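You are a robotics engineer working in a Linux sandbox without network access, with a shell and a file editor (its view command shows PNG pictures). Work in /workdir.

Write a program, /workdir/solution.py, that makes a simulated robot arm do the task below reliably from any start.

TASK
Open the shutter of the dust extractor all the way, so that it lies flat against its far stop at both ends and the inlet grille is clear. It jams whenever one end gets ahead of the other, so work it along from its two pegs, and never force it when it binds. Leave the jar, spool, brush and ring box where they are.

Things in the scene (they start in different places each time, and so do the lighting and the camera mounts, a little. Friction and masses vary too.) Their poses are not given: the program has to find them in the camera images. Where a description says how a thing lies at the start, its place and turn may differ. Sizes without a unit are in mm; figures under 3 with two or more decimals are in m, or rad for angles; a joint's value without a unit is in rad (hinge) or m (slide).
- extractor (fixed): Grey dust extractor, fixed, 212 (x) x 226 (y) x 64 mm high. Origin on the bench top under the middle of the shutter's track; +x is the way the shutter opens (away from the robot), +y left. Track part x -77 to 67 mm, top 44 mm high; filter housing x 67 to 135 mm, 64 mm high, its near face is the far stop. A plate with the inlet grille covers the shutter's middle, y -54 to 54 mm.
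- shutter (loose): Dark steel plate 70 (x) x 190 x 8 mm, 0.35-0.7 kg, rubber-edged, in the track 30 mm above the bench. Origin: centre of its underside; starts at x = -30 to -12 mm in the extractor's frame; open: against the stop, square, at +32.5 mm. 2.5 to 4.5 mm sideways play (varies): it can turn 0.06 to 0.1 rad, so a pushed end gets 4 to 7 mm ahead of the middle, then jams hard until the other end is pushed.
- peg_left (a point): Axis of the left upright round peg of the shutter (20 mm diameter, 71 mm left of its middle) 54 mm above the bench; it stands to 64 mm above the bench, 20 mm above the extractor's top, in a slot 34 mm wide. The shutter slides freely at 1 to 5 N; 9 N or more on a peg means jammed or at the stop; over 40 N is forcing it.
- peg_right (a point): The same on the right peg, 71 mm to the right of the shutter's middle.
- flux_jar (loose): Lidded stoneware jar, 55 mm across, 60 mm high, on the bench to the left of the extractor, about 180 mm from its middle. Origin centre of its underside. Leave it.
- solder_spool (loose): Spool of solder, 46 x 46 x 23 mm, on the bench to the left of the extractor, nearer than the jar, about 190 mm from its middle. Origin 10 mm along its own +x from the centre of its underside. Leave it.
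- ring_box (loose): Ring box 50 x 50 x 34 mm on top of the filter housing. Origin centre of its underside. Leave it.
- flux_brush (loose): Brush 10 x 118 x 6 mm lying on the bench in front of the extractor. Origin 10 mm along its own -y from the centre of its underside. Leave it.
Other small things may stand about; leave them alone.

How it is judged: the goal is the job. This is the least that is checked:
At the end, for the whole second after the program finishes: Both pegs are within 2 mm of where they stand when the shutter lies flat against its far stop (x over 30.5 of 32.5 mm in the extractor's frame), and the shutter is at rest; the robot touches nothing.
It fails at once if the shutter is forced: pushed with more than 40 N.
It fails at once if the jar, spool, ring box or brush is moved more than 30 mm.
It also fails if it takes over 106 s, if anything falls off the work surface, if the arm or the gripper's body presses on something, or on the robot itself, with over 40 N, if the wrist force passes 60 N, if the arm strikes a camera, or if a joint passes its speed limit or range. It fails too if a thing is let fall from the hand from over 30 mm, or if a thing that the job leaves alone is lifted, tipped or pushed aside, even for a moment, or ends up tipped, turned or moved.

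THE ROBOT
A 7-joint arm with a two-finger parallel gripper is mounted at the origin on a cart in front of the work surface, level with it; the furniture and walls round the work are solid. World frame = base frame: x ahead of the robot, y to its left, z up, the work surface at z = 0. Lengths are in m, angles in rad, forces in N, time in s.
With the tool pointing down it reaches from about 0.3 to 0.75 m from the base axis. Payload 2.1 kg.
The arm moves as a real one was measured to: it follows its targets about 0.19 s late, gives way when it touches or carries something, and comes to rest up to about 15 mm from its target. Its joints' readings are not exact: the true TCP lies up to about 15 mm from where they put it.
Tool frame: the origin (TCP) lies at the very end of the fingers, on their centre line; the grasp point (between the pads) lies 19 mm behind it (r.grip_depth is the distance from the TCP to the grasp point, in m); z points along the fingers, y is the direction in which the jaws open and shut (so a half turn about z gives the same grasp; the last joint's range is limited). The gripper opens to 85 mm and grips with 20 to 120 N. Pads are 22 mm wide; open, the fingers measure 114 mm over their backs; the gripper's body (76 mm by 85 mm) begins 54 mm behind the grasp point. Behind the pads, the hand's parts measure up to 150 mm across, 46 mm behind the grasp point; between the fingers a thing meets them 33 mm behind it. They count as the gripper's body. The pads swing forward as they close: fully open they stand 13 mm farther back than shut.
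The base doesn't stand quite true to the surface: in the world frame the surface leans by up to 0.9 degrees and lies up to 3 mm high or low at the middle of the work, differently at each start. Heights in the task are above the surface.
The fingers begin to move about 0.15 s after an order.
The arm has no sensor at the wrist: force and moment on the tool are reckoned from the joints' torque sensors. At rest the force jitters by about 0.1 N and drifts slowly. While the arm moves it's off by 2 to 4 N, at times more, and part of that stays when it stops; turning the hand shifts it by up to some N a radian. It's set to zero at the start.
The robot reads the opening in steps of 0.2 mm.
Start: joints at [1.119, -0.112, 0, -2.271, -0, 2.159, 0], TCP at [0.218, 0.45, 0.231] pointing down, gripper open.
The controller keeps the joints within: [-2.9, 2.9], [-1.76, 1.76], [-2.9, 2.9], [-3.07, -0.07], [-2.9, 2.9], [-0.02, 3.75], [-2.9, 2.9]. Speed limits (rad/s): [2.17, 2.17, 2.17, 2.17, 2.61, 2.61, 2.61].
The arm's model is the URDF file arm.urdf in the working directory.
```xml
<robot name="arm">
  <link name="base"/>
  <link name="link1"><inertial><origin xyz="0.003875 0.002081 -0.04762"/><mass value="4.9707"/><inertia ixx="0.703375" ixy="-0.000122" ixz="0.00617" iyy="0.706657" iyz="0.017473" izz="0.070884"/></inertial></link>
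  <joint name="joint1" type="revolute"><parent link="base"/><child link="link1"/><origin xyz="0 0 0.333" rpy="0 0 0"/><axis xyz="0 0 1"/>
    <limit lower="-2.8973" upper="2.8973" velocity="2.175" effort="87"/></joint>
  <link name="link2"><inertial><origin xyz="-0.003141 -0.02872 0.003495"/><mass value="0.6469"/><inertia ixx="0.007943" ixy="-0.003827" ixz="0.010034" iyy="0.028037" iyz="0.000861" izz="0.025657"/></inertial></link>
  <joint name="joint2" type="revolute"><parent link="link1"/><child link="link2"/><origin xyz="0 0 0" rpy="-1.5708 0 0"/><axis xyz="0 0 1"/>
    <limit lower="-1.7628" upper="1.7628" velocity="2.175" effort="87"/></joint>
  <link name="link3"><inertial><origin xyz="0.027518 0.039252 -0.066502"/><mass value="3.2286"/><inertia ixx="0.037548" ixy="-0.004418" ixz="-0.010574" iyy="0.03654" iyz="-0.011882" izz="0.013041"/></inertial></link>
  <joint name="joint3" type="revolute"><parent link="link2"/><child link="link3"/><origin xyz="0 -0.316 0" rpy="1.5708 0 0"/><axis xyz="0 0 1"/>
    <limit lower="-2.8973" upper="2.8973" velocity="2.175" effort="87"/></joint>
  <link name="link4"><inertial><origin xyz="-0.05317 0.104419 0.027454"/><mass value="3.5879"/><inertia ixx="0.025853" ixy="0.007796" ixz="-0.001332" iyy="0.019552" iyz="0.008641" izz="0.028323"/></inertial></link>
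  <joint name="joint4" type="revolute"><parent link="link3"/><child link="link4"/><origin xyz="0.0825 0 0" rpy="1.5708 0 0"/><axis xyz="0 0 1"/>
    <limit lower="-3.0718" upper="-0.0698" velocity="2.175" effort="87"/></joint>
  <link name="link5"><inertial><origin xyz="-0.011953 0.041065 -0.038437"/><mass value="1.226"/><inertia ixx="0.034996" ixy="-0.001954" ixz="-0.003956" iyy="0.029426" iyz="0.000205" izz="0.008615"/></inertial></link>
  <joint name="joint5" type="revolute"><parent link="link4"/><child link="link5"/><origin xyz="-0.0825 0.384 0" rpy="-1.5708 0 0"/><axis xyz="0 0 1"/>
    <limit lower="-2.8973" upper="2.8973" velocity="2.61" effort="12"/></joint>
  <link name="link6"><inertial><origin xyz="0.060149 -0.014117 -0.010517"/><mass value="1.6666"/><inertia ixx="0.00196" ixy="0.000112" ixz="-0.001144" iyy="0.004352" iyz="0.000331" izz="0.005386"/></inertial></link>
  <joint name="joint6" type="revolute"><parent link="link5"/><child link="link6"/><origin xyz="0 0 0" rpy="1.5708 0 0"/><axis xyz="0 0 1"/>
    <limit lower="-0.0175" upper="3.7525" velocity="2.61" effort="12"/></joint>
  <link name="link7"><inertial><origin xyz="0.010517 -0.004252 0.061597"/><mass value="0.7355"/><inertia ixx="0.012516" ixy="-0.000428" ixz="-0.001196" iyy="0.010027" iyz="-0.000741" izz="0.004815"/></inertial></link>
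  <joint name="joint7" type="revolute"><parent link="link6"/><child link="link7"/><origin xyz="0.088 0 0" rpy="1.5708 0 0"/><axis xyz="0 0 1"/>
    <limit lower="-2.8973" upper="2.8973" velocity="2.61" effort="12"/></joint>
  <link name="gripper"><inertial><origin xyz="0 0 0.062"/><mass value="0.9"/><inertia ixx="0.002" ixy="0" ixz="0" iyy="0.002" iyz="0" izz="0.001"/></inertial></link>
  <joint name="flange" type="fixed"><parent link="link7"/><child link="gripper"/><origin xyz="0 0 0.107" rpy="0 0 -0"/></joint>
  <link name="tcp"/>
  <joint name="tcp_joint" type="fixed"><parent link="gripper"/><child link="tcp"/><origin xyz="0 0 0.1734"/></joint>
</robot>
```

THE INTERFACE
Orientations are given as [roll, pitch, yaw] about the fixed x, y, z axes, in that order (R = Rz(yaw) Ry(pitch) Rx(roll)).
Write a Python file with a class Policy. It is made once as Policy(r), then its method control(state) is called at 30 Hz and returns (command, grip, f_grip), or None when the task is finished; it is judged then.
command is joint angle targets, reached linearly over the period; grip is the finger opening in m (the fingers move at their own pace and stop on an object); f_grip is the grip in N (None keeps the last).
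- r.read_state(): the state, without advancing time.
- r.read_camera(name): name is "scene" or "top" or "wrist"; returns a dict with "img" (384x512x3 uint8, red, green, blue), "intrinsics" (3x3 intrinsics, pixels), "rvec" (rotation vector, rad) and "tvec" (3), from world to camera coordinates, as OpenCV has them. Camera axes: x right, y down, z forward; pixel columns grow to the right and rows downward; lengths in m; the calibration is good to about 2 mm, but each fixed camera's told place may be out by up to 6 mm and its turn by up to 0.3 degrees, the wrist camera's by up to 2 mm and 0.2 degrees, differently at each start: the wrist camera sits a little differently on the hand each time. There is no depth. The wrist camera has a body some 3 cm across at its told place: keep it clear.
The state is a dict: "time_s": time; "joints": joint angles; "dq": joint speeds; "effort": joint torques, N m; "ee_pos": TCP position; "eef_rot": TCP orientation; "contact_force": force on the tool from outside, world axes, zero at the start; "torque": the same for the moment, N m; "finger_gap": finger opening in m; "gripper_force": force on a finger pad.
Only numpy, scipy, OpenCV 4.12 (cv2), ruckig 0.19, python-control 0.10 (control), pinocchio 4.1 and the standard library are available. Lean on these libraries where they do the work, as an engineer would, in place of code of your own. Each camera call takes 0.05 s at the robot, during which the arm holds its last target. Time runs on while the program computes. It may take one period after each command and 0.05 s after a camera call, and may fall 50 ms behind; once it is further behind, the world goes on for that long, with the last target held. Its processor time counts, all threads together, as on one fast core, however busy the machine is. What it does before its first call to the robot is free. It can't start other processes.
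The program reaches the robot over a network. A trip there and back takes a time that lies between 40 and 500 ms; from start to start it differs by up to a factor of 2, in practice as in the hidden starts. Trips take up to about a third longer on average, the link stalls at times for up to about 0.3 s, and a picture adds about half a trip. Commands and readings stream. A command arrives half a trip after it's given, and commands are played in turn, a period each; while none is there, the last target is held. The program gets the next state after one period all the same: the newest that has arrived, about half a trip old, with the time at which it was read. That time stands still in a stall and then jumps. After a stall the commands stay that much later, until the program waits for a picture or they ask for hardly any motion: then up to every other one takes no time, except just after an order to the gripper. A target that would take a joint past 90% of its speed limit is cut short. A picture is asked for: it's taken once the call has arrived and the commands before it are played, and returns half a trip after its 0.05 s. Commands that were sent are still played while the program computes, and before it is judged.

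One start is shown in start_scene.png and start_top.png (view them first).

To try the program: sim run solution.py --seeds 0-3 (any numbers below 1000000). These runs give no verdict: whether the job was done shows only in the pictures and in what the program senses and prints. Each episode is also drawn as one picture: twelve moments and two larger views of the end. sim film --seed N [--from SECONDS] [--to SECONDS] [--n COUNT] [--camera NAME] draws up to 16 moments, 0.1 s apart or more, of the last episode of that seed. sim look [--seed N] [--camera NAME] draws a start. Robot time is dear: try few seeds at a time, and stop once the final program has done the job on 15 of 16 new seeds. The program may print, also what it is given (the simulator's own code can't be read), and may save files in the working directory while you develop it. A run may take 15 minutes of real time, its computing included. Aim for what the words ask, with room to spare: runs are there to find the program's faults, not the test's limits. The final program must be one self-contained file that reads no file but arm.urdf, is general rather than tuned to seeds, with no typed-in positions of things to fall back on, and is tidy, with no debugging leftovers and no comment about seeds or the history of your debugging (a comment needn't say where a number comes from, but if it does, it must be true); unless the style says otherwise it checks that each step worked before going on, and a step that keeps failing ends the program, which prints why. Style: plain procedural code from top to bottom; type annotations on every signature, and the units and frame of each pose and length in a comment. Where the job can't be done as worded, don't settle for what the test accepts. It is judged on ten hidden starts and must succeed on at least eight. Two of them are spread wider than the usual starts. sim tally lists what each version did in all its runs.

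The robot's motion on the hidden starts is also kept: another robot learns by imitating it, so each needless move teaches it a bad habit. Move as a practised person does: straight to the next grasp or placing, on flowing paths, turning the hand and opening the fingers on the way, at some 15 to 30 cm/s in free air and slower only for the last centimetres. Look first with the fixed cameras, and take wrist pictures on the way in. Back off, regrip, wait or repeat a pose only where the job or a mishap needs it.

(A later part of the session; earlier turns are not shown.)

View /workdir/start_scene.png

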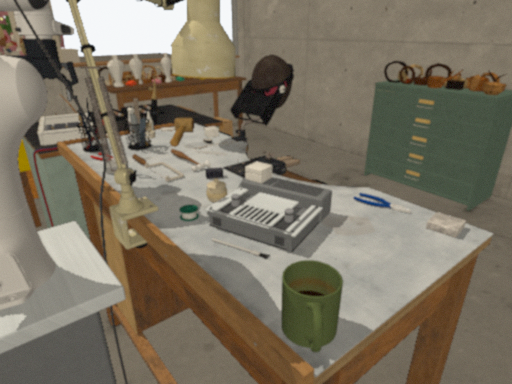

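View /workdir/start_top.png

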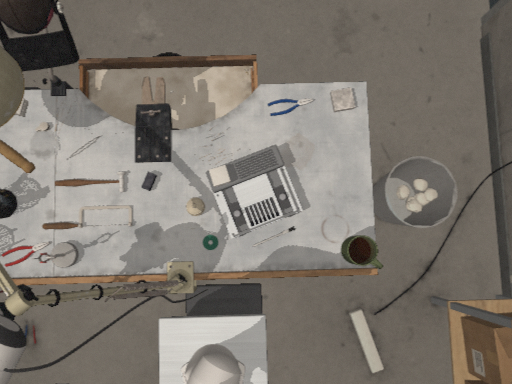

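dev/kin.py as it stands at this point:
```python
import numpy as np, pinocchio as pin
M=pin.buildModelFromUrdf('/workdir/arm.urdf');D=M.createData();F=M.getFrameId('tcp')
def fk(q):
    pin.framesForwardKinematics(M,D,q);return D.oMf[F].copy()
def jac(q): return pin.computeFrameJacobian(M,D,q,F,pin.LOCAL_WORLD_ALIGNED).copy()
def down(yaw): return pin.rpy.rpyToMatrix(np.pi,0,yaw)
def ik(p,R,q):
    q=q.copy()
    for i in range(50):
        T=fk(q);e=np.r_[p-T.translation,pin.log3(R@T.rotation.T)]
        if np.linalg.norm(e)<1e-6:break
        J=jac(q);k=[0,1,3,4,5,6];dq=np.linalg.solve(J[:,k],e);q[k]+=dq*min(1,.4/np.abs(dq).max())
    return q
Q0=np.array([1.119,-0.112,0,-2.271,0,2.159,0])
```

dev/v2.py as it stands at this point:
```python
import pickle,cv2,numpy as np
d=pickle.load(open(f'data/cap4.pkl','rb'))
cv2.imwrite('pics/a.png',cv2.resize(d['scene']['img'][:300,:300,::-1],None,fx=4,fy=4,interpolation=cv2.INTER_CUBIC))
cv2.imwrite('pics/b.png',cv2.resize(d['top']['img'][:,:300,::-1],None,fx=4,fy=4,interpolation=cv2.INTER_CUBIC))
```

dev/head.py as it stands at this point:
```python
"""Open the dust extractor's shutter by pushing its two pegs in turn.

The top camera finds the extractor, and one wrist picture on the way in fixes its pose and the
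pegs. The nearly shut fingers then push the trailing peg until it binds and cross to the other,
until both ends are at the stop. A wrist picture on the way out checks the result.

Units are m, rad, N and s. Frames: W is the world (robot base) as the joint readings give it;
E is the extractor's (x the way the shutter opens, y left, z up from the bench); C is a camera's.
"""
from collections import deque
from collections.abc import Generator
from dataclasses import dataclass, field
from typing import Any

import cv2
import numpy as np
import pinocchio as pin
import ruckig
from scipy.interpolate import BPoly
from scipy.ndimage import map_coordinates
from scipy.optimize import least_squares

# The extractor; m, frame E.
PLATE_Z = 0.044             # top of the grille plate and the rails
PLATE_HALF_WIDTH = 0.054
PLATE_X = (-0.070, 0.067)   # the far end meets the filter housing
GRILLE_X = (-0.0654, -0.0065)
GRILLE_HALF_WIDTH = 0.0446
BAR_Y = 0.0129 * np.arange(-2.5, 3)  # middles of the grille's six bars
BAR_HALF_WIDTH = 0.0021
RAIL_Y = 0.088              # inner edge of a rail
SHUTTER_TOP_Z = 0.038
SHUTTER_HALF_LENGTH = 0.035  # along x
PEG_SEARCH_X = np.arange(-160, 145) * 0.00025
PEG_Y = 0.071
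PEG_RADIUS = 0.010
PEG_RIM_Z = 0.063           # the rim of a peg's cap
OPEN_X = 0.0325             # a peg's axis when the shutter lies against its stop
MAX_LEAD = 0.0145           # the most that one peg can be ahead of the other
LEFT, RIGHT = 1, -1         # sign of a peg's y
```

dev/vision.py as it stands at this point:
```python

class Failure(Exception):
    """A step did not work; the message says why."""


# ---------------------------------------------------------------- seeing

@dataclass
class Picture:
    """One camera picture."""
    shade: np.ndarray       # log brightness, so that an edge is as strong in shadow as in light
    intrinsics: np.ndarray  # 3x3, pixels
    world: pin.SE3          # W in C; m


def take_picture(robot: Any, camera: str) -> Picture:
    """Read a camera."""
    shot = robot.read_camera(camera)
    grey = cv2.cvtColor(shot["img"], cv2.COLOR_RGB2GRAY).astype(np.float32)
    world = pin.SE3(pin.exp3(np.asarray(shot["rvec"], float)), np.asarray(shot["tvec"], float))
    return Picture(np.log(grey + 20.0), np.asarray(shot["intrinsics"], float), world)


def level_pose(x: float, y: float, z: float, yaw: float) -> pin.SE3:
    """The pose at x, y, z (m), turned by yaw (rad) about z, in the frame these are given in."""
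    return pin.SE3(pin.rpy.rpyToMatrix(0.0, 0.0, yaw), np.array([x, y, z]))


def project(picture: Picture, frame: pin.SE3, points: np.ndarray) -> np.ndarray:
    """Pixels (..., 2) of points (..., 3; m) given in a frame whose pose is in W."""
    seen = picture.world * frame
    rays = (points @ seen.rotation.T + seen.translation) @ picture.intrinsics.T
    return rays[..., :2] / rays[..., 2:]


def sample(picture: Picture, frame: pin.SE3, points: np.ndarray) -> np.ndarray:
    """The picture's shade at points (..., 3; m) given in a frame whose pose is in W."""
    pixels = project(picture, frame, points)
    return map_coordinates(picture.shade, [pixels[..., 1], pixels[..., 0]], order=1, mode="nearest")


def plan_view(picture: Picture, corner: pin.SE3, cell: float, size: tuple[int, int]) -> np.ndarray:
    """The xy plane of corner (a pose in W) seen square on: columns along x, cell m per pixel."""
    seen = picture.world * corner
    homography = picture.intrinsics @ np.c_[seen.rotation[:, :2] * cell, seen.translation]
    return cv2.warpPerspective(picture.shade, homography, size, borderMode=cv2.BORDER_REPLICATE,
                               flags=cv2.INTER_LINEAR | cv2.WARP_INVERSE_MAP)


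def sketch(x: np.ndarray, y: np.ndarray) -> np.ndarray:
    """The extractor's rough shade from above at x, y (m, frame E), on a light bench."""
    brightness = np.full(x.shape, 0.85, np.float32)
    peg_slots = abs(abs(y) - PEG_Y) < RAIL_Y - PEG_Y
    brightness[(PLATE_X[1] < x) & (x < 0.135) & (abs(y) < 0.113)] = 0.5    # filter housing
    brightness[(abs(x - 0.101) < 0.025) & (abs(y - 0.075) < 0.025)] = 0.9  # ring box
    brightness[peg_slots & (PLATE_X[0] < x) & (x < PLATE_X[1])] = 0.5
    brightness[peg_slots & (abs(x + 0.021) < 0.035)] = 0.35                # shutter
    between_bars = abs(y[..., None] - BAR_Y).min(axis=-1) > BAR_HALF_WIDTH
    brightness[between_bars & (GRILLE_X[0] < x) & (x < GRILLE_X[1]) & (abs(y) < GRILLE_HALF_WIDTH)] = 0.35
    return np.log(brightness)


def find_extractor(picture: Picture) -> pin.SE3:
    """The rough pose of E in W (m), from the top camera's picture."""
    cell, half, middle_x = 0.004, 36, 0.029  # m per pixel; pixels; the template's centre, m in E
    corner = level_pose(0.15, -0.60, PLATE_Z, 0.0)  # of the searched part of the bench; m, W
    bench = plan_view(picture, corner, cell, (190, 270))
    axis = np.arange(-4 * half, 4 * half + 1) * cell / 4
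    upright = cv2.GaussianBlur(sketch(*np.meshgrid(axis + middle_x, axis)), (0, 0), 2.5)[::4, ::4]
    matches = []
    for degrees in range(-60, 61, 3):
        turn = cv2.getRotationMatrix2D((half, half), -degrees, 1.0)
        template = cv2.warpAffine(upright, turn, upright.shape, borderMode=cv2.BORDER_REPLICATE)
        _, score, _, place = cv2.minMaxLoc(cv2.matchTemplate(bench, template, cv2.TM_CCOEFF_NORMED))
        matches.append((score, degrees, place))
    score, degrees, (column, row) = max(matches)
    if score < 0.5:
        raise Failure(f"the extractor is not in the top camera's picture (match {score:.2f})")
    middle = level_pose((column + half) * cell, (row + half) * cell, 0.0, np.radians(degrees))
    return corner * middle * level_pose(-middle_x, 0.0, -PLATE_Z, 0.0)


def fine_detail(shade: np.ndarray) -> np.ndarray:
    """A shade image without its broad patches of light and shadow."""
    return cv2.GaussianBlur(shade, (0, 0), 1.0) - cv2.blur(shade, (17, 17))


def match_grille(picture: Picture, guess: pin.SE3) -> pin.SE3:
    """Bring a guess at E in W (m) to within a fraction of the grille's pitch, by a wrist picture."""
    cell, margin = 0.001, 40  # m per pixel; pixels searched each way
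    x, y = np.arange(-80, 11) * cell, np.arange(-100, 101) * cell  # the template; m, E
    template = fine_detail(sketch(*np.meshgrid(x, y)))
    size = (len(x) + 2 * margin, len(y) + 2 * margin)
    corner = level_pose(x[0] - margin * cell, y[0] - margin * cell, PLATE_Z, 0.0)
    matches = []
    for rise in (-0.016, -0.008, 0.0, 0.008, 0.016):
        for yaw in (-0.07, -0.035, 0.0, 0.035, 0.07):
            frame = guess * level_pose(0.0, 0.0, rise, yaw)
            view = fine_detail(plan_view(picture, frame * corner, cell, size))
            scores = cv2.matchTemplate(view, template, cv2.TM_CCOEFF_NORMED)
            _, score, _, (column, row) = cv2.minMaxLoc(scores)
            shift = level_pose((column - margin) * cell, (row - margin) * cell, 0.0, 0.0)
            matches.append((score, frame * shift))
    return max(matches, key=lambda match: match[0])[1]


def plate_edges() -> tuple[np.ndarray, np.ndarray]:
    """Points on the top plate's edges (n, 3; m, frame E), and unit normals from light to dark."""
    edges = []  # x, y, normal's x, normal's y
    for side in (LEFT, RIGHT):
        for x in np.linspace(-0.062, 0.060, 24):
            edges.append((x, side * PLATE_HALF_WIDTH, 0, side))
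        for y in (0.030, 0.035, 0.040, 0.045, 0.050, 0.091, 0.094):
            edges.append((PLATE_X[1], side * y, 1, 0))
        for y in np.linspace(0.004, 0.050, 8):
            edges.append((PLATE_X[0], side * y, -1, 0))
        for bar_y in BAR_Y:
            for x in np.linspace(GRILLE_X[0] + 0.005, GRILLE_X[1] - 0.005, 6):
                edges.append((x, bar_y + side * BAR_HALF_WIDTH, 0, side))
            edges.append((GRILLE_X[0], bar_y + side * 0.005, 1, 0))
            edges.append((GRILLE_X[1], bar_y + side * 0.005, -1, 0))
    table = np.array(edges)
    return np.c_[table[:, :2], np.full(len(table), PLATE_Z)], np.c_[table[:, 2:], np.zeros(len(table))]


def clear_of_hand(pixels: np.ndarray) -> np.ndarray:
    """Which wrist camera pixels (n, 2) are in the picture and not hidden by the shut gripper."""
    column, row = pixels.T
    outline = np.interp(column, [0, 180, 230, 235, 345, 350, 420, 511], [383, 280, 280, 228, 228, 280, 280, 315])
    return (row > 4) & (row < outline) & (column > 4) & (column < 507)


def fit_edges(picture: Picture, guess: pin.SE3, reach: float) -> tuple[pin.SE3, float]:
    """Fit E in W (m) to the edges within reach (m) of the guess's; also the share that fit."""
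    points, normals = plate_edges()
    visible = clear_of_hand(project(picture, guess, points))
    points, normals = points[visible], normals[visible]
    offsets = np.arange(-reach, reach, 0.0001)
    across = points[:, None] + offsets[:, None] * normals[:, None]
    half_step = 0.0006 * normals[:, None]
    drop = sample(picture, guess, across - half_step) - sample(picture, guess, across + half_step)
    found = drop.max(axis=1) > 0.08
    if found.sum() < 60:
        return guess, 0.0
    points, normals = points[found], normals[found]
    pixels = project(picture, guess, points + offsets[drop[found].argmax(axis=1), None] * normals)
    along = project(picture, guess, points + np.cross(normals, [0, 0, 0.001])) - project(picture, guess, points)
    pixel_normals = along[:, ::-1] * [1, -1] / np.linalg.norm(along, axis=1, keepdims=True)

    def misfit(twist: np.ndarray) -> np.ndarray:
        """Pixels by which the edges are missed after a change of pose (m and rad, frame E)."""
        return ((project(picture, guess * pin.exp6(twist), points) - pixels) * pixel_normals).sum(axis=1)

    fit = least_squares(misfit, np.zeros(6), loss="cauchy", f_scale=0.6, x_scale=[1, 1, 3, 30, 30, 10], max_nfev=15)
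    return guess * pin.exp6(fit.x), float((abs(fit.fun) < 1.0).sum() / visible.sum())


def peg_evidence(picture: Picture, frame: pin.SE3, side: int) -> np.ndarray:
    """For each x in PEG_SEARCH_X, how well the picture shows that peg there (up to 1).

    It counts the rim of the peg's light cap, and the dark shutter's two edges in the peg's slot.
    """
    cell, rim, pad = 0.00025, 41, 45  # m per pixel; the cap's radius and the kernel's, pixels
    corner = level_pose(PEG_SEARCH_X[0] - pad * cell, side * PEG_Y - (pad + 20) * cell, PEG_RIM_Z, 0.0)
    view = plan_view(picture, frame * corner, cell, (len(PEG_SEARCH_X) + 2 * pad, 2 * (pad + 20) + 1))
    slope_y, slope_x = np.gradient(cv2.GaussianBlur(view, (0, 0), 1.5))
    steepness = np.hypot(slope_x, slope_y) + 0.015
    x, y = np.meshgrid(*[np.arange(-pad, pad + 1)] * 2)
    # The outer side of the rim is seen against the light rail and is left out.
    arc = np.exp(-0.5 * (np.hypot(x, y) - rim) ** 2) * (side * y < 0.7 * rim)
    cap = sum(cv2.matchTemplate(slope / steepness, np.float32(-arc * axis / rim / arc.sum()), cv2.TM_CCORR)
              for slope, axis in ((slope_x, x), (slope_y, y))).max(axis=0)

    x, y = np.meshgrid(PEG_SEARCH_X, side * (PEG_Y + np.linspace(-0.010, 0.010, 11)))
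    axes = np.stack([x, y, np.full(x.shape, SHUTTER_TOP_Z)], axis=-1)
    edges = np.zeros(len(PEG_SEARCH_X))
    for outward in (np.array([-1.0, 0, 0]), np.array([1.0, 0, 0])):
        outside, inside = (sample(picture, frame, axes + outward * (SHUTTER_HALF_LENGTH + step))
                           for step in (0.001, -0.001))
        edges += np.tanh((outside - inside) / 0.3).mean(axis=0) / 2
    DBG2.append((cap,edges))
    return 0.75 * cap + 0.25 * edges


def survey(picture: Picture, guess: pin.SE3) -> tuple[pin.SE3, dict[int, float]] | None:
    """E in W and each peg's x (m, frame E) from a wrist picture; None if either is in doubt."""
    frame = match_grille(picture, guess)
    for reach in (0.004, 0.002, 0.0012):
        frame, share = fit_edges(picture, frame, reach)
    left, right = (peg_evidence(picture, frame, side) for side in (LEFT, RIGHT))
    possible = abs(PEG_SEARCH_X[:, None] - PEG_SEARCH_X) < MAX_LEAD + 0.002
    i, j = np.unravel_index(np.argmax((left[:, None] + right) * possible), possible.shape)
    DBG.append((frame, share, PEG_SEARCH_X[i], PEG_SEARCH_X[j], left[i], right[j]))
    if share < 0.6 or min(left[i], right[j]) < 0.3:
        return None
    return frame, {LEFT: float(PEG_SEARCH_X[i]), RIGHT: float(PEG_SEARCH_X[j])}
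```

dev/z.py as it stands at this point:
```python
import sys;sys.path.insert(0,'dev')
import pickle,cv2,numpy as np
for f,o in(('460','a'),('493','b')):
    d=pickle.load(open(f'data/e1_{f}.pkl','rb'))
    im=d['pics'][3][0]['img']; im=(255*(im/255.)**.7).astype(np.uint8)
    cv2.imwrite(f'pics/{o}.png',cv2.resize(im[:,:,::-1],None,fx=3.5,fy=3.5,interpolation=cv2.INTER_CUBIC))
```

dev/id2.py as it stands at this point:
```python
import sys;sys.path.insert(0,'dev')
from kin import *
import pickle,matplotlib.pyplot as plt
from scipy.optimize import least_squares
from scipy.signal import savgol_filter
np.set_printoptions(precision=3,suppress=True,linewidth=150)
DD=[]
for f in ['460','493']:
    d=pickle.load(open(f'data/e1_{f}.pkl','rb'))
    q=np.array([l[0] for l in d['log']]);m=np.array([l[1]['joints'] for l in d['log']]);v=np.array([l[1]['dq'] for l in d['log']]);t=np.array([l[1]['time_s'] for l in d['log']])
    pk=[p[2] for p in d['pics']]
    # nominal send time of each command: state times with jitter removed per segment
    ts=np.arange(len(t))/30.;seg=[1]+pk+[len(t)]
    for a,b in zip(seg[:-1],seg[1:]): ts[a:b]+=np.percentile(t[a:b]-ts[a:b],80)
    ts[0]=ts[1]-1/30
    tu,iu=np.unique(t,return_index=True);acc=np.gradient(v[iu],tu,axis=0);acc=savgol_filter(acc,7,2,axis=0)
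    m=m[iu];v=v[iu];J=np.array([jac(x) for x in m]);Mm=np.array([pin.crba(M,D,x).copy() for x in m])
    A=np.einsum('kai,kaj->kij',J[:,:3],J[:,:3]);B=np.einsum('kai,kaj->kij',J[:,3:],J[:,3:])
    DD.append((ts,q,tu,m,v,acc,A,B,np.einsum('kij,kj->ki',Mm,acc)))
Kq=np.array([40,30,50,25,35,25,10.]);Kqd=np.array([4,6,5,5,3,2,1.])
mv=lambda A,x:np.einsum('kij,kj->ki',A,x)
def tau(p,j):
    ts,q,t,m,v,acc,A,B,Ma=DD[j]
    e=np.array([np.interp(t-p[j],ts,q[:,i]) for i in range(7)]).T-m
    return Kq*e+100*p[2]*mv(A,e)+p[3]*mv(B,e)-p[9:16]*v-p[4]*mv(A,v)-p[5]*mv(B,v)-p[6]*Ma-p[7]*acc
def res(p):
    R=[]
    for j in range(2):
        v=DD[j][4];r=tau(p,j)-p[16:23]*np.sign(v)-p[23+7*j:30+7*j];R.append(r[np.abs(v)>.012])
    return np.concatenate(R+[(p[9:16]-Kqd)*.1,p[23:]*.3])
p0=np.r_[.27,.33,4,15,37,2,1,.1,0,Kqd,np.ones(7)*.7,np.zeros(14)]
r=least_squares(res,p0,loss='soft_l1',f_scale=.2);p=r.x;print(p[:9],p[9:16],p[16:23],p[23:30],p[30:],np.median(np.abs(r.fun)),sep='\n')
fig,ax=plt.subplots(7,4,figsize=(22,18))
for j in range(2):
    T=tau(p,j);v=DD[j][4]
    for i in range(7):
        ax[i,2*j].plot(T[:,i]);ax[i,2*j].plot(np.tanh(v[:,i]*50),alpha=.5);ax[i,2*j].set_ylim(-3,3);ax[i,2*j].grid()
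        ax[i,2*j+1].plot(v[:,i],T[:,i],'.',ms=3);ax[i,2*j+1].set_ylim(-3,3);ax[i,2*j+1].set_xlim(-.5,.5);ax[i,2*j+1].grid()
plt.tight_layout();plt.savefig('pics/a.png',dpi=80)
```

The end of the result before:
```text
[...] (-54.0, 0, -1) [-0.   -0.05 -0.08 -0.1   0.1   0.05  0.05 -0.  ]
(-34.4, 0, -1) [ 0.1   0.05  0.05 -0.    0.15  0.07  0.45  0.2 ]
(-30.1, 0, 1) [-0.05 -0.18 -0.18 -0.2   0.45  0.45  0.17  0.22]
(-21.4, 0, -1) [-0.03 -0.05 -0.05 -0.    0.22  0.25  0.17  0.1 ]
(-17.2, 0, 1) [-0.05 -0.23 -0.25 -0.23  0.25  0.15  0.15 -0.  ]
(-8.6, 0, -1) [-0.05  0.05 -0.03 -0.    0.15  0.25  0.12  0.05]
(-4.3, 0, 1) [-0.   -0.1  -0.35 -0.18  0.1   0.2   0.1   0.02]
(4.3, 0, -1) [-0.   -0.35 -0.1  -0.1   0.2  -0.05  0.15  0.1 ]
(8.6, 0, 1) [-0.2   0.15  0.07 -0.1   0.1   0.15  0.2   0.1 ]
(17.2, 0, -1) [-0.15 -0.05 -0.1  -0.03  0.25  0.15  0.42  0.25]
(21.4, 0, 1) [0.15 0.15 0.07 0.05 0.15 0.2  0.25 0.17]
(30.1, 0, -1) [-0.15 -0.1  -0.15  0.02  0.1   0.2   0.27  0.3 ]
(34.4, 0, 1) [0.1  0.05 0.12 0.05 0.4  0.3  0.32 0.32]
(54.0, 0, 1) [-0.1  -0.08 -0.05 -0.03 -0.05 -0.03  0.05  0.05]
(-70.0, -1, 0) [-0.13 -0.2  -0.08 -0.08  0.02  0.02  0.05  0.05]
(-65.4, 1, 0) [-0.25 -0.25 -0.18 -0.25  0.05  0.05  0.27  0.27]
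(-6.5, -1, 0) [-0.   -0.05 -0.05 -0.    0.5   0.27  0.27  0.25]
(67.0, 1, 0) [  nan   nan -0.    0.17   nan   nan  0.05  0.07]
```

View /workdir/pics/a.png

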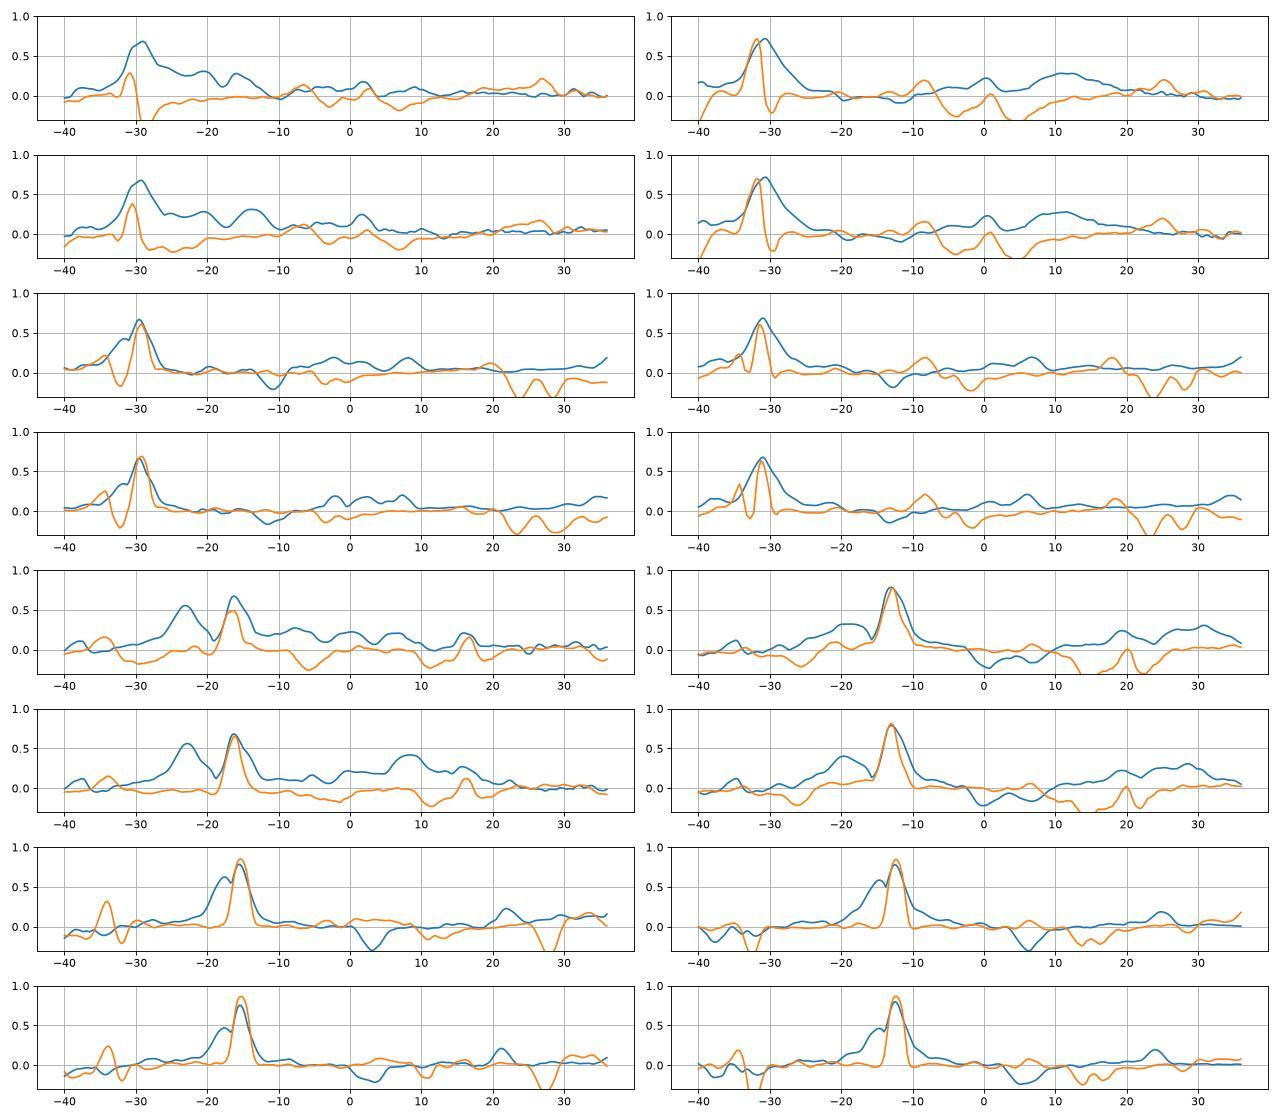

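```bash
cd /workdir; sed -i 's/from scipy.interpolate import BPoly/from scipy.interpolate import BSpline/' dev/head.py; sed -i 's/0.75 \* cap + 0.25 \* edges/0.6 * cap + 0.4 * edges/' dev/vision.py
cat > dev/motion.py <<'E'

PERIOD=1/30
GAP=0.004
BAND=np.array([.006,.015,0,.018,0,.023,.015])*0
Steps = Generator[np.ndarray, None, None]
@dataclass
class Arm:
    robot: Any
    model: Any
    data: Any
    state: dict = field(default_factory=dict)
    joints: np.ndarray = None
    pose: np.ndarray = None
    speed: float = 0.0
    slack: np.ndarray = field(default_factory=lambda: np.zeros(7))
    trim: np.ndarray = field(default_factory=lambda: np.zeros(3))
    tag: str = ''

def aim(arm, pose):
    goal=pin.SE3(pin.rpy.rpyToMatrix(np.pi,0,pose[3]),pose[:3]+arm.trim);q=arm.joints.copy();tcp=arm.model.getFrameId('tcp');k=[0,1,3,4,5,6]
    for _ in range(3):
        J=pin.computeFrameJacobian(arm.model,arm.data,q,tcp,pin.LOCAL_WORLD_ALIGNED);T=arm.data.oMf[tcp]
        q[k]+=np.linalg.solve(J[:,k],np.r_[goal.translation-T.translation,pin.log3(goal.rotation@T.rotation.T)])
    arm.slack=np.clip(arm.slack+(q-arm.joints)/.004,-1,1)
    arm.joints=q;arm.pose=pose
    return q+BAND*arm.slack

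def glide(arm, controls, top, end=0.0, acc=.7):
    C=np.array([arm.pose,*controls]);k=min(3,len(C)-1)
    B=BSpline(np.r_[np.zeros(k),np.linspace(0,1,len(C)-k+1),np.ones(k)],C,k);u=np.linspace(0,1,400)
    l=np.r_[0,np.cumsum(np.linalg.norm(np.diff(B(u)[:,:3],axis=0),axis=1))]
    o=ruckig.InputParameter(1);o.current_velocity=[arm.speed];o.target_position=[l[-1]];o.target_velocity=[end];o.max_velocity=[top];o.max_acceleration=[acc];o.max_jerk=[5.]
    tr=ruckig.Trajectory(1);ruckig.Ruckig(1).calculate(o,tr)
    for t in np.linspace(0,tr.duration,int(np.ceil(tr.duration/PERIOD))+1)[1:]:
        yield aim(arm,B(np.interp(tr.at_time(t)[0][0],l,u)))
    arm.speed=end

def at(frame,x,y,z): return np.r_[frame.act(np.array([x,y,z])),pin.rpy.matrixToRpy(frame.rotation)[2]]
def hold(arm,T):
    for i in range(int(T*30)): yield aim(arm,arm.pose)
def main(arm):
    frame=find_extractor(take_picture(arm.robot,'top'));arm.frame=frame
    look=at(frame,-.025,.0,.14)
    yield from glide(arm,[[-.08,.17,.32,arm.pose[3]],[.33,-.04,.33,.7*look[3]+.3*arm.pose[3]],look],.3)
    frame,pegs=survey(take_picture(arm.robot,'wrist'),frame);arm.frame=frame;print(pegs)
    side=min(pegs,key=pegs.get);x=pegs[side]-.021-.010;Z=.053
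    arm.tag='go'
    yield from glide(arm,[at(frame,x-.01,side*PEG_Y,.11),at(frame,x-.01,side*PEG_Y,Z),at(frame,x,side*PEG_Y,Z)],.2,.02)
    for n in range(10):
        arm.tag='push';base=None;i=0;x0=x
        while True:
            i+=1
            p=frame.actInv(arm.state['ee_pos']);f=-(frame.rotation.T@arm.state['contact_force'])[0]
            if i<=18: base=f if i<=10 else .7*base+.3*f
            if i>15: arm.trim+=frame.rotation@((np.array([0,side*PEG_Y,Z])-p)*[0,1,1])*PERIOD*1.0
            if f-base>11 or (i>20 and x-p[0]>.035) or p[0]>.025:break
            x+=.02*PERIOD
            yield aim(arm,at(frame,x,side*PEG_Y,Z))
        arm.tag='hold'
        yield from hold(arm,.8)
        p=frame.actInv(arm.state['ee_pos']);f=-(frame.rotation.T@arm.state['contact_force'])[0]
        print(n,side,'peg %.1f lead %.1f f %.1f base %.1f'%(p[0]*1000+21,(x-p[0])*1000,f,base),(p*1000).round(1))
        arm.speed=0;arm.tag='go'
        last=p[0]+.021>.029 and n>0 and prev>.029
        prev=p[0]+.021
        x=p[0]-MAX_LEAD-.006
        if last or n==9:break
        yield from glide(arm,[at(frame,p[0]-.008,side*PEG_Y,Z),at(frame,x-.005,side*.05,Z+.008),at(frame,x-.012,-side*.055,Z+.008),at(frame,x-.012,-side*PEG_Y,Z),at(frame,x,-side*PEG_Y,Z)],.25,.02)
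        side=-side
    yield from glide(arm,[at(frame,p[0]-.012,side*PEG_Y,Z),at(frame,p[0]-.012,side*PEG_Y,.10),at(frame,.03,0,.12)],.2)
    print(survey(take_picture(arm.robot,'wrist'),frame)[1])
    # touch the plate to check the height
    arm.tag='touch';z=.06
    yield from glide(arm,[at(frame,.025,0,z)],.1);yield from hold(arm,.7);b=arm.state['contact_force'][2]
    while arm.state['contact_force'][2]-b<8 and z>.02:
        z-=.008*PERIOD;yield aim(arm,at(frame,.025,0,z))
    yield from hold(arm,.6);print('touch',frame.actInv(arm.state['ee_pos'])*1000,z,arm.state['contact_force'][2]-b)
    yield from glide(arm,[at(frame,.025,0,.1)],.1)

class Policy:
    def __init__(self,r):
        m=pin.buildModelFromUrdf('arm.urdf');s=r.read_state()
        self.arm=Arm(r,m,m.createData(),s,s['joints'].copy(),np.r_[s['ee_pos'],s['eef_rot'][2]]);self.arm.joints[2]=0
        self.steps=main(self.arm)
    def control(self,state):
        self.arm.state=state
        q=next(self.steps,None)
        return None if q is None else (q,GAP,20.)
E
cat > dev/wrap.py <<'E'

import pickle as _pk
DBG=[];DBG2=[]
_P=Policy
class _R:
    def __init__(s,r,o):s.r=r;s.o=o
    def read_state(s):return s.r.read_state()
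    def read_camera(s,n):
        c=s.r.read_camera(n);s.o.pics.append((n,c,len(s.o.log)));return c
class Policy:
    def __init__(s,r):s.log=[];s.pics=[];s.p=_P(_R(r,s))
    def control(s,st):
        try: c=s.p.control(st)
        except Exception:
            s.save();raise
        if c is None:s.save()
        else:s.log.append((c[0].copy(),st,s.p.arm.pose.copy(),getattr(s.p.arm,'tag','')))
        return c
    def save(s):
        t=s.pics[0][1]['tvec'];n='r%05d'%int(abs(t.sum())*1e7%1e5);print('log',n)
        _pk.dump(dict(log=s.log,pics=s.pics,frames=[d[0].homogeneous for d in DBG]),open(f'/workdir/data/{n}.pkl','wb'))
        for d in DBG:print('  survey share %.2f L %.2f R %.2f ev %.2f %.2f'%(d[1],d[2]*1000,d[3]*1000,d[4],d[5]),(d[0].translation*1000).round(1),np.degrees(pin.log3(d[0].rotation)).round(2))
E
cat > dev/pl.py <<'E'
import sys,pickle,numpy as np,matplotlib.pyplot as plt
N=sys.argv[1:];fig,ax=plt.subplots(5,len(N),figsize=(min(24,12*len(N)),15),squeeze=False)
for j,n in enumerate(N):
    d=pickle.load(open(f'data/{n}.pkl','rb'));F=d['frames'][0];R=F[:3,:3];o=F[:3,3];k=d['pics'][1][2];L=d['log'][k:]
    t=np.array([l[1]['time_s'] for l in L]);P=(np.array([l[1]['ee_pos'] for l in L])-o)@R*1000;C=(np.array([l[2][:3] for l in L])-o)@R*1000;f=np.array([l[1]['contact_force'] for l in L])@R
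    ax[0,j].plot(t,P[:,0]+21,t,C[:,0]+21);ax[0,j].set_title(n+' x+21');ax[1,j].plot(t,abs(P[:,1]),t,abs(C[:,1]));ax[1,j].set_ylim(55,85);ax[2,j].plot(t,P[:,2],t,C[:,2]);ax[2,j].set_ylim(40,72)
    ax[3,j].plot(t,-f);ax[3,j].legend(['-fx','-fy','-fz']);ax[4,j].plot(P[:,1],P[:,0]+21)
    for a in ax[:,j]:a.grid()
plt.tight_layout();plt.savefig('pics/a.png',dpi=80)
E
cat dev/head.py dev/vision.py dev/motion.py dev/wrap.py > dev/run.py; sim run dev/run.py --seeds 0-1
```

```text
seed 0: ran (35.6 s)
  peaks (forces smoothed over 0.04 s; joint_speed as a share of its limit): {'wrist_N': 16.84, 'joint_speed': 0.74}
  printed:
    {1: -0.01575, -1: -0.012750000000000001}
    0 1 peg 1.6 lead 31.3 f 14.1 base -1.4 [-19.4  71.6  53.2]
    1 -1 peg 13.4 lead 29.7 f 12.9 base -1.0 [ -7.6 -72.3  53.1]
    2 1 peg 30.1 lead 34.1 f 13.9 base -1.2 [ 9.1 71.2 54.3]
    3 -1 peg 30.5 lead 34.4 f 14.0 base -0.9 [  9.5 -71.   53.4]
    {1: 0.02925, -1: 0.03175}
    touch [24.39580514  3.2008729  45.21613846] 0.02533333333333354 11.48491194412576
    log r05084
      survey share 0.98 L -15.75 R -12.75 ev 0.64 0.74 [ 491.7 -321.1    4.6] [-1.73  1.53 12.31]
      survey share 0.90 L 29.25 R 31.75 ev 0.55 0.81 [ 493.1 -320.1    4.9] [-0.51 -0.59 12.43]
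seed 1: ran (40.37 s)
  peaks (forces smoothed over 0.04 s; joint_speed as a share of its limit): {'wrist_N': 17.04, 'joint_speed': 0.73}
  printed:
    {1: -0.03025, -1: -0.0315}
    0 -1 peg -18.0 lead 34.5 f 19.0 base 4.0 [-39.  -72.2  53.6]
    1 1 peg 2.6 lead 32.3 f 16.8 base 2.3 [-18.4  70.6  52.2]
    2 -1 peg 18.3 lead 34.5 f 18.5 base 4.3 [ -2.7 -73.9  52.9]
    3 1 peg 30.9 lead 34.2 f 16.9 base 3.1 [ 9.9 72.  51.8]
    4 -1 peg 29.6 lead 34.8 f 18.5 base 3.1 [  8.6 -75.7  53.7]
    {1: 0.0305, -1: 0.031}
    touch [22.92438276  9.20091813 42.45200714] 0.02906666666666685 10.417506148550906
    log r13878
      survey share 1.00 L -30.25 R -31.50 ev 0.57 0.64 [ 471.9 -185.6    5. ] [-0.58 -0.14 -7.69]
      survey share 0.95 L 30.50 R 31.00 ev 0.38 0.48 [ 470.9 -186.5    3.2] [-1.    0.46 -7.6 ]
seed 0 drawn, picture: /workdir/pics/film_12_0.png
seed 1 drawn, picture: /workdir/pics/film_12_1.png
2 run
```

```bash
cd /workdir; python3 dev/pl.py r05084 r13878; python3 - <<'E'
import pickle,cv2,numpy as np
I=[pickle.load(open(f'data/{n}.pkl','rb'))['pics'][2][1]['img'] for n in('r05084','r13878')]
cv2.imwrite('pics/b.png',cv2.resize(np.hstack(I)[:,:,::-1],None,fx=2,fy=2,interpolation=cv2.INTER_CUBIC))
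E
```

View /workdir/pics/a.png

View /workdir/pics/b.png

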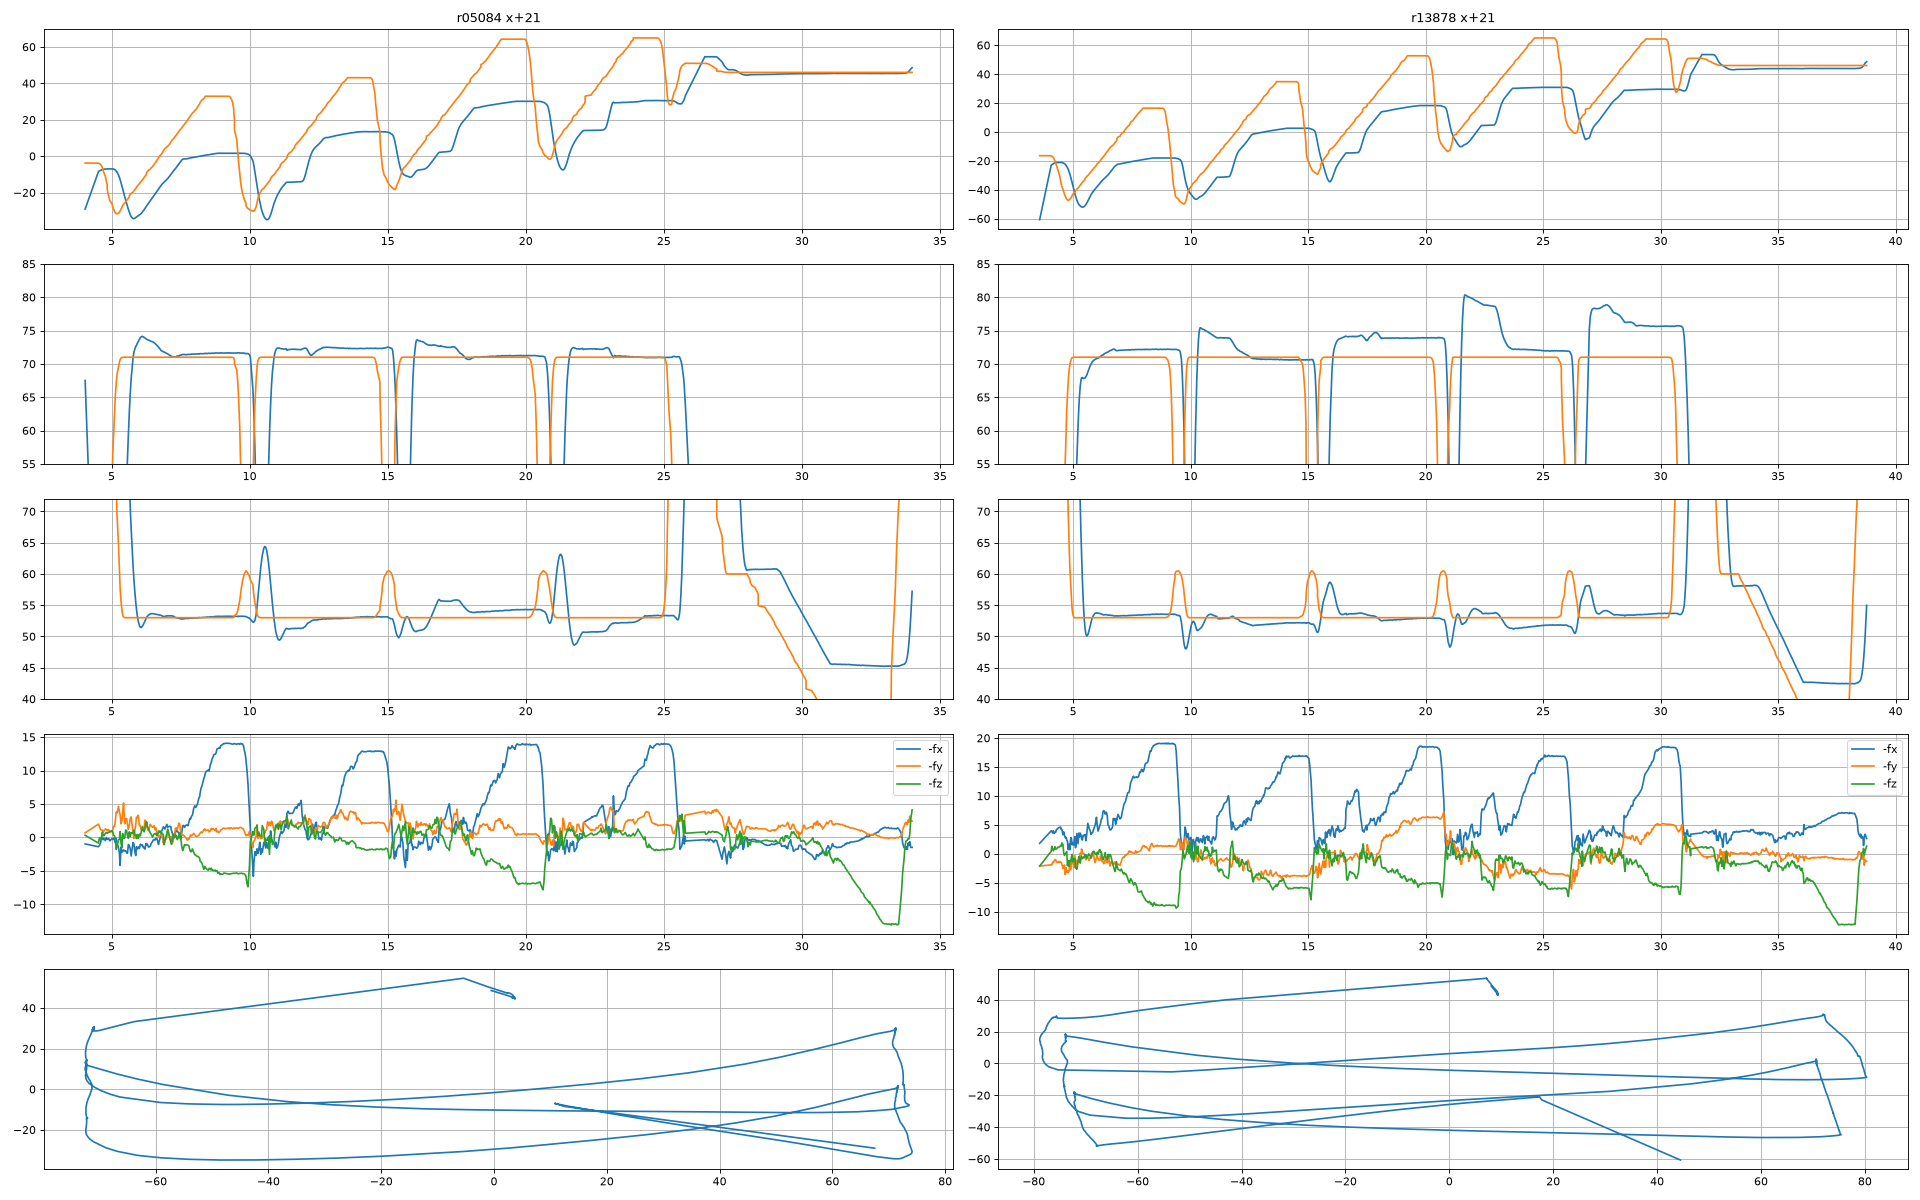

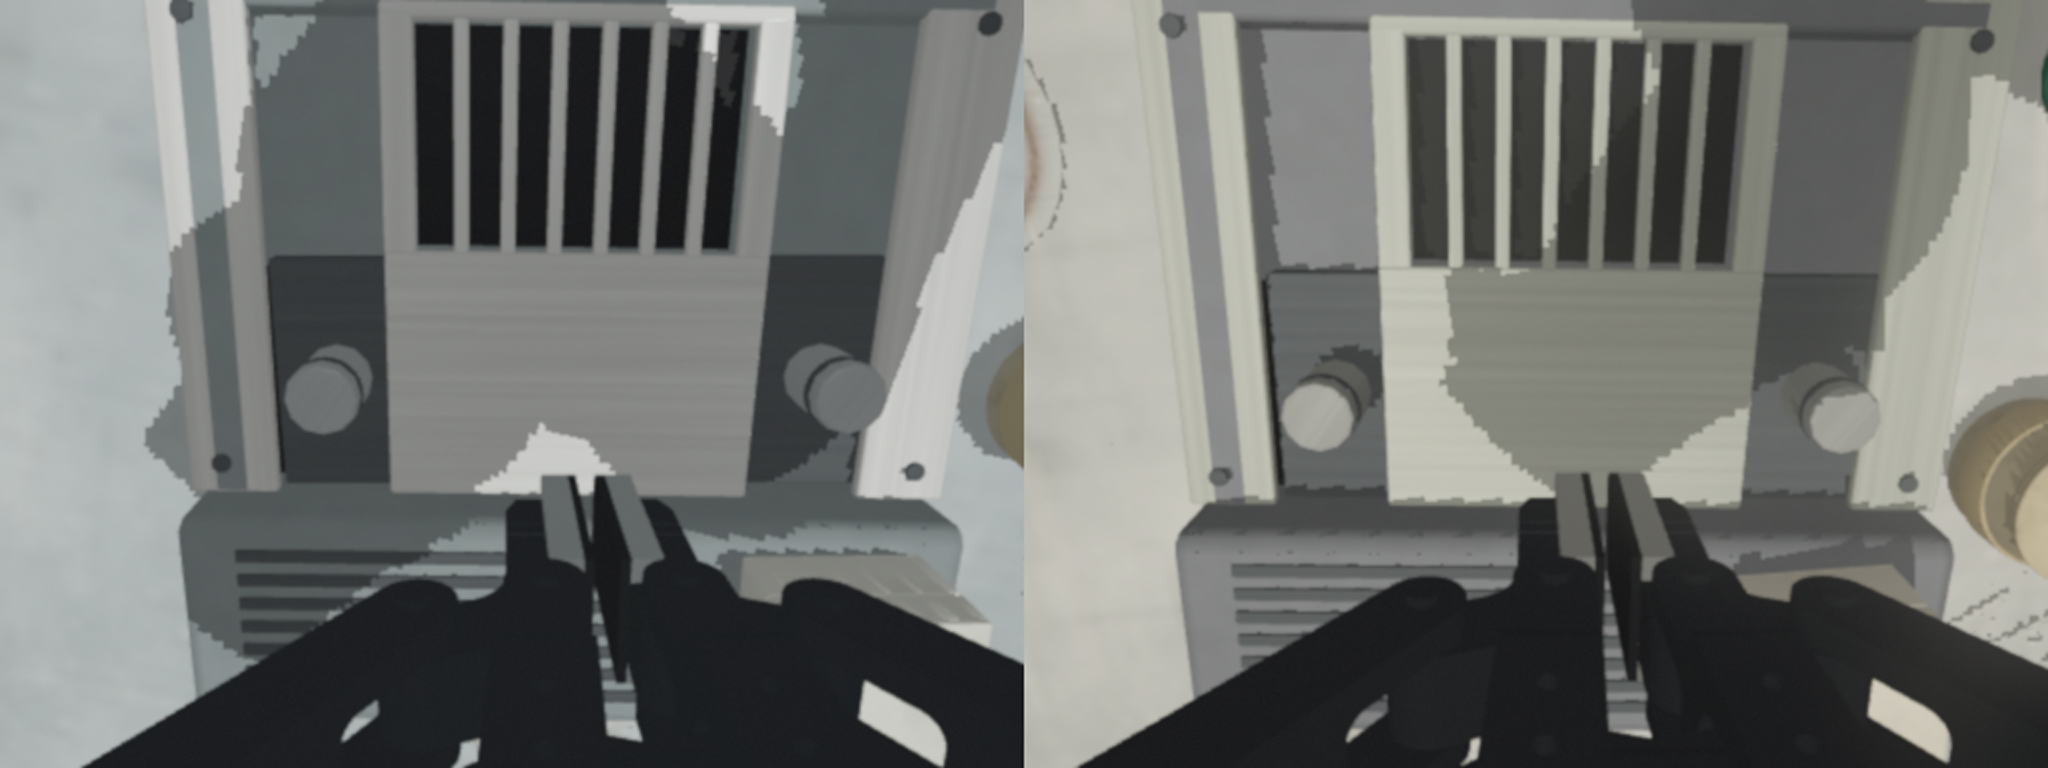

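```bash
cd /workdir; cat > dev/id3.py <<'E'
import sys;sys.path.insert(0,'dev')
from kin import *
import pickle,matplotlib.pyplot as plt
from scipy.optimize import least_squares
np.set_printoptions(precision=3,suppress=True,linewidth=150)
DD=[];dt=1/30
for f in ['460','493']:
    d=pickle.load(open(f'data/e1_{f}.pkl','rb'))
    q=np.array([l[0] for l in d['log']]);m=np.array([l[1]['joints'] for l in d['log']]);t=np.array([l[1]['time_s'] for l in d['log']])
    pk=[p[2] for p in d['pics']];ts=np.arange(len(t))/30.;seg=[1]+pk+[len(t)]
    for a,b in zip(seg[:-1],seg[1:]): ts[a:b]+=np.percentile(t[a:b]-ts[a:b],80)
    ts[0]=ts[1]-1/30
    tu,iu=np.unique(t,return_index=True);T=np.arange(ts[140],tu[-1],dt);m=np.array([np.interp(T,tu,m[iu,i]) for i in range(7)]).T
    J=np.array([jac(x) for x in m]);Mm=np.array([pin.crba(M,D,x).copy() for x in m]);Mm=np.triu(Mm)+np.triu(Mm,1).transpose(0,2,1)
    DD.append((ts,q,T,m,J,np.einsum('kai,kaj->kij',J[:,:3],J[:,:3]),np.einsum('kai,kaj->kij',J[:,3:],J[:,3:]),Mm))
Kq=np.diag([40,30,50,25,35,25,10.]);Kqd=np.diag([4,6,5,5,3,2,1.])
def sim(P,j):
    ts,q,T,m,J,A,B,Mm=DD[j];n=len(P);x=np.tile(m[0],(n,1));v=np.zeros((n,7));out=[]
    U=np.array([[np.interp(T-p[j],ts,q[:,i]) for i in range(7)] for p in P]).transpose(2,0,1);c=lambda i:P[:,i,None,None]
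    for k in range(len(T)):
        K=Kq*c(6)+100*c(2)*A[k]+10*c(3)*B[k];Dm=Kqd*c(7)+10*c(4)*A[k]+c(5)*B[k];Mk=Mm[k]+np.eye(7)*.1
        H=Mk/dt+Dm+K*dt;b=v@Mk/dt+np.einsum('nij,nj->ni',K,U[k]-x)-P[:,15+7*j:22+7*j]
        for it in range(12):
            for i in range(7):
                r=b[:,i]-(H[:,i]*v).sum(1)+H[:,i,i]*v[:,i];v[:,i]=np.sign(r)*np.maximum(abs(r)-P[:,8+i],0)/H[:,i,i]
        x=x+v*dt;out.append(x)
    return np.array(out).transpose(1,0,2)-m
p0=np.r_[.27,.33,4,1.5,3.7,2,1,1,1,1,1,1,.7,.7,.3,np.zeros(14)]
def RES(P):
    R=[]
    for j in range(2):
        e=sim(P,j);R+=[e.reshape(len(P),-1)*300,np.einsum('kai,nki->nka',DD[j][4][:,:3],e).reshape(len(P),-1)*1000]
    R+=[(P[:,6:7]-1)*300,P[:,15:]*5,(P[:,8:15]-p0[8:15])*2]
    return np.hstack(R)
def JAC(p):
    R=RES(np.vstack([p,p+np.eye(len(p))*.01]));return ((R[1:]-R[0])/.01).T
r=least_squares(lambda p:RES(p[None])[0],p0,JAC,loss='soft_l1',max_nfev=25);p=r.x
print(p[:8],p[8:15],p[15:22],p[22:],r.cost,sep='\n')
fig,ax=plt.subplots(2,2,figsize=(20,10))
for j in range(2):
    e=sim(p[None],j)[0];ax[0,j].plot(e);ax[0,j].legend(list('1234567'));ax[1,j].plot(np.einsum('kai,ki->ka',DD[j][4][:,:3],e)*1000);ax[1,j].grid()
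plt.tight_layout();plt.savefig('pics/a.png',dpi=80)
E
time python3 dev/id3.py
```

View /workdir/pics/a.png

```text
[0.358 0.388 2.736 0.308 2.892 0.485 1.4   1.302]
[0.836 0.856 0.722 0.781 0.7   0.871 0.272]
[-0.284 -0.928 -0.003  0.467 -0.     0.016 -0.032]
[-0.361 -0.953 -0.038  0.591  0.     0.024 -0.037]
3140.88703244483

real	2m33.822s
user	2m40.209s
sys	0m0.561s
```

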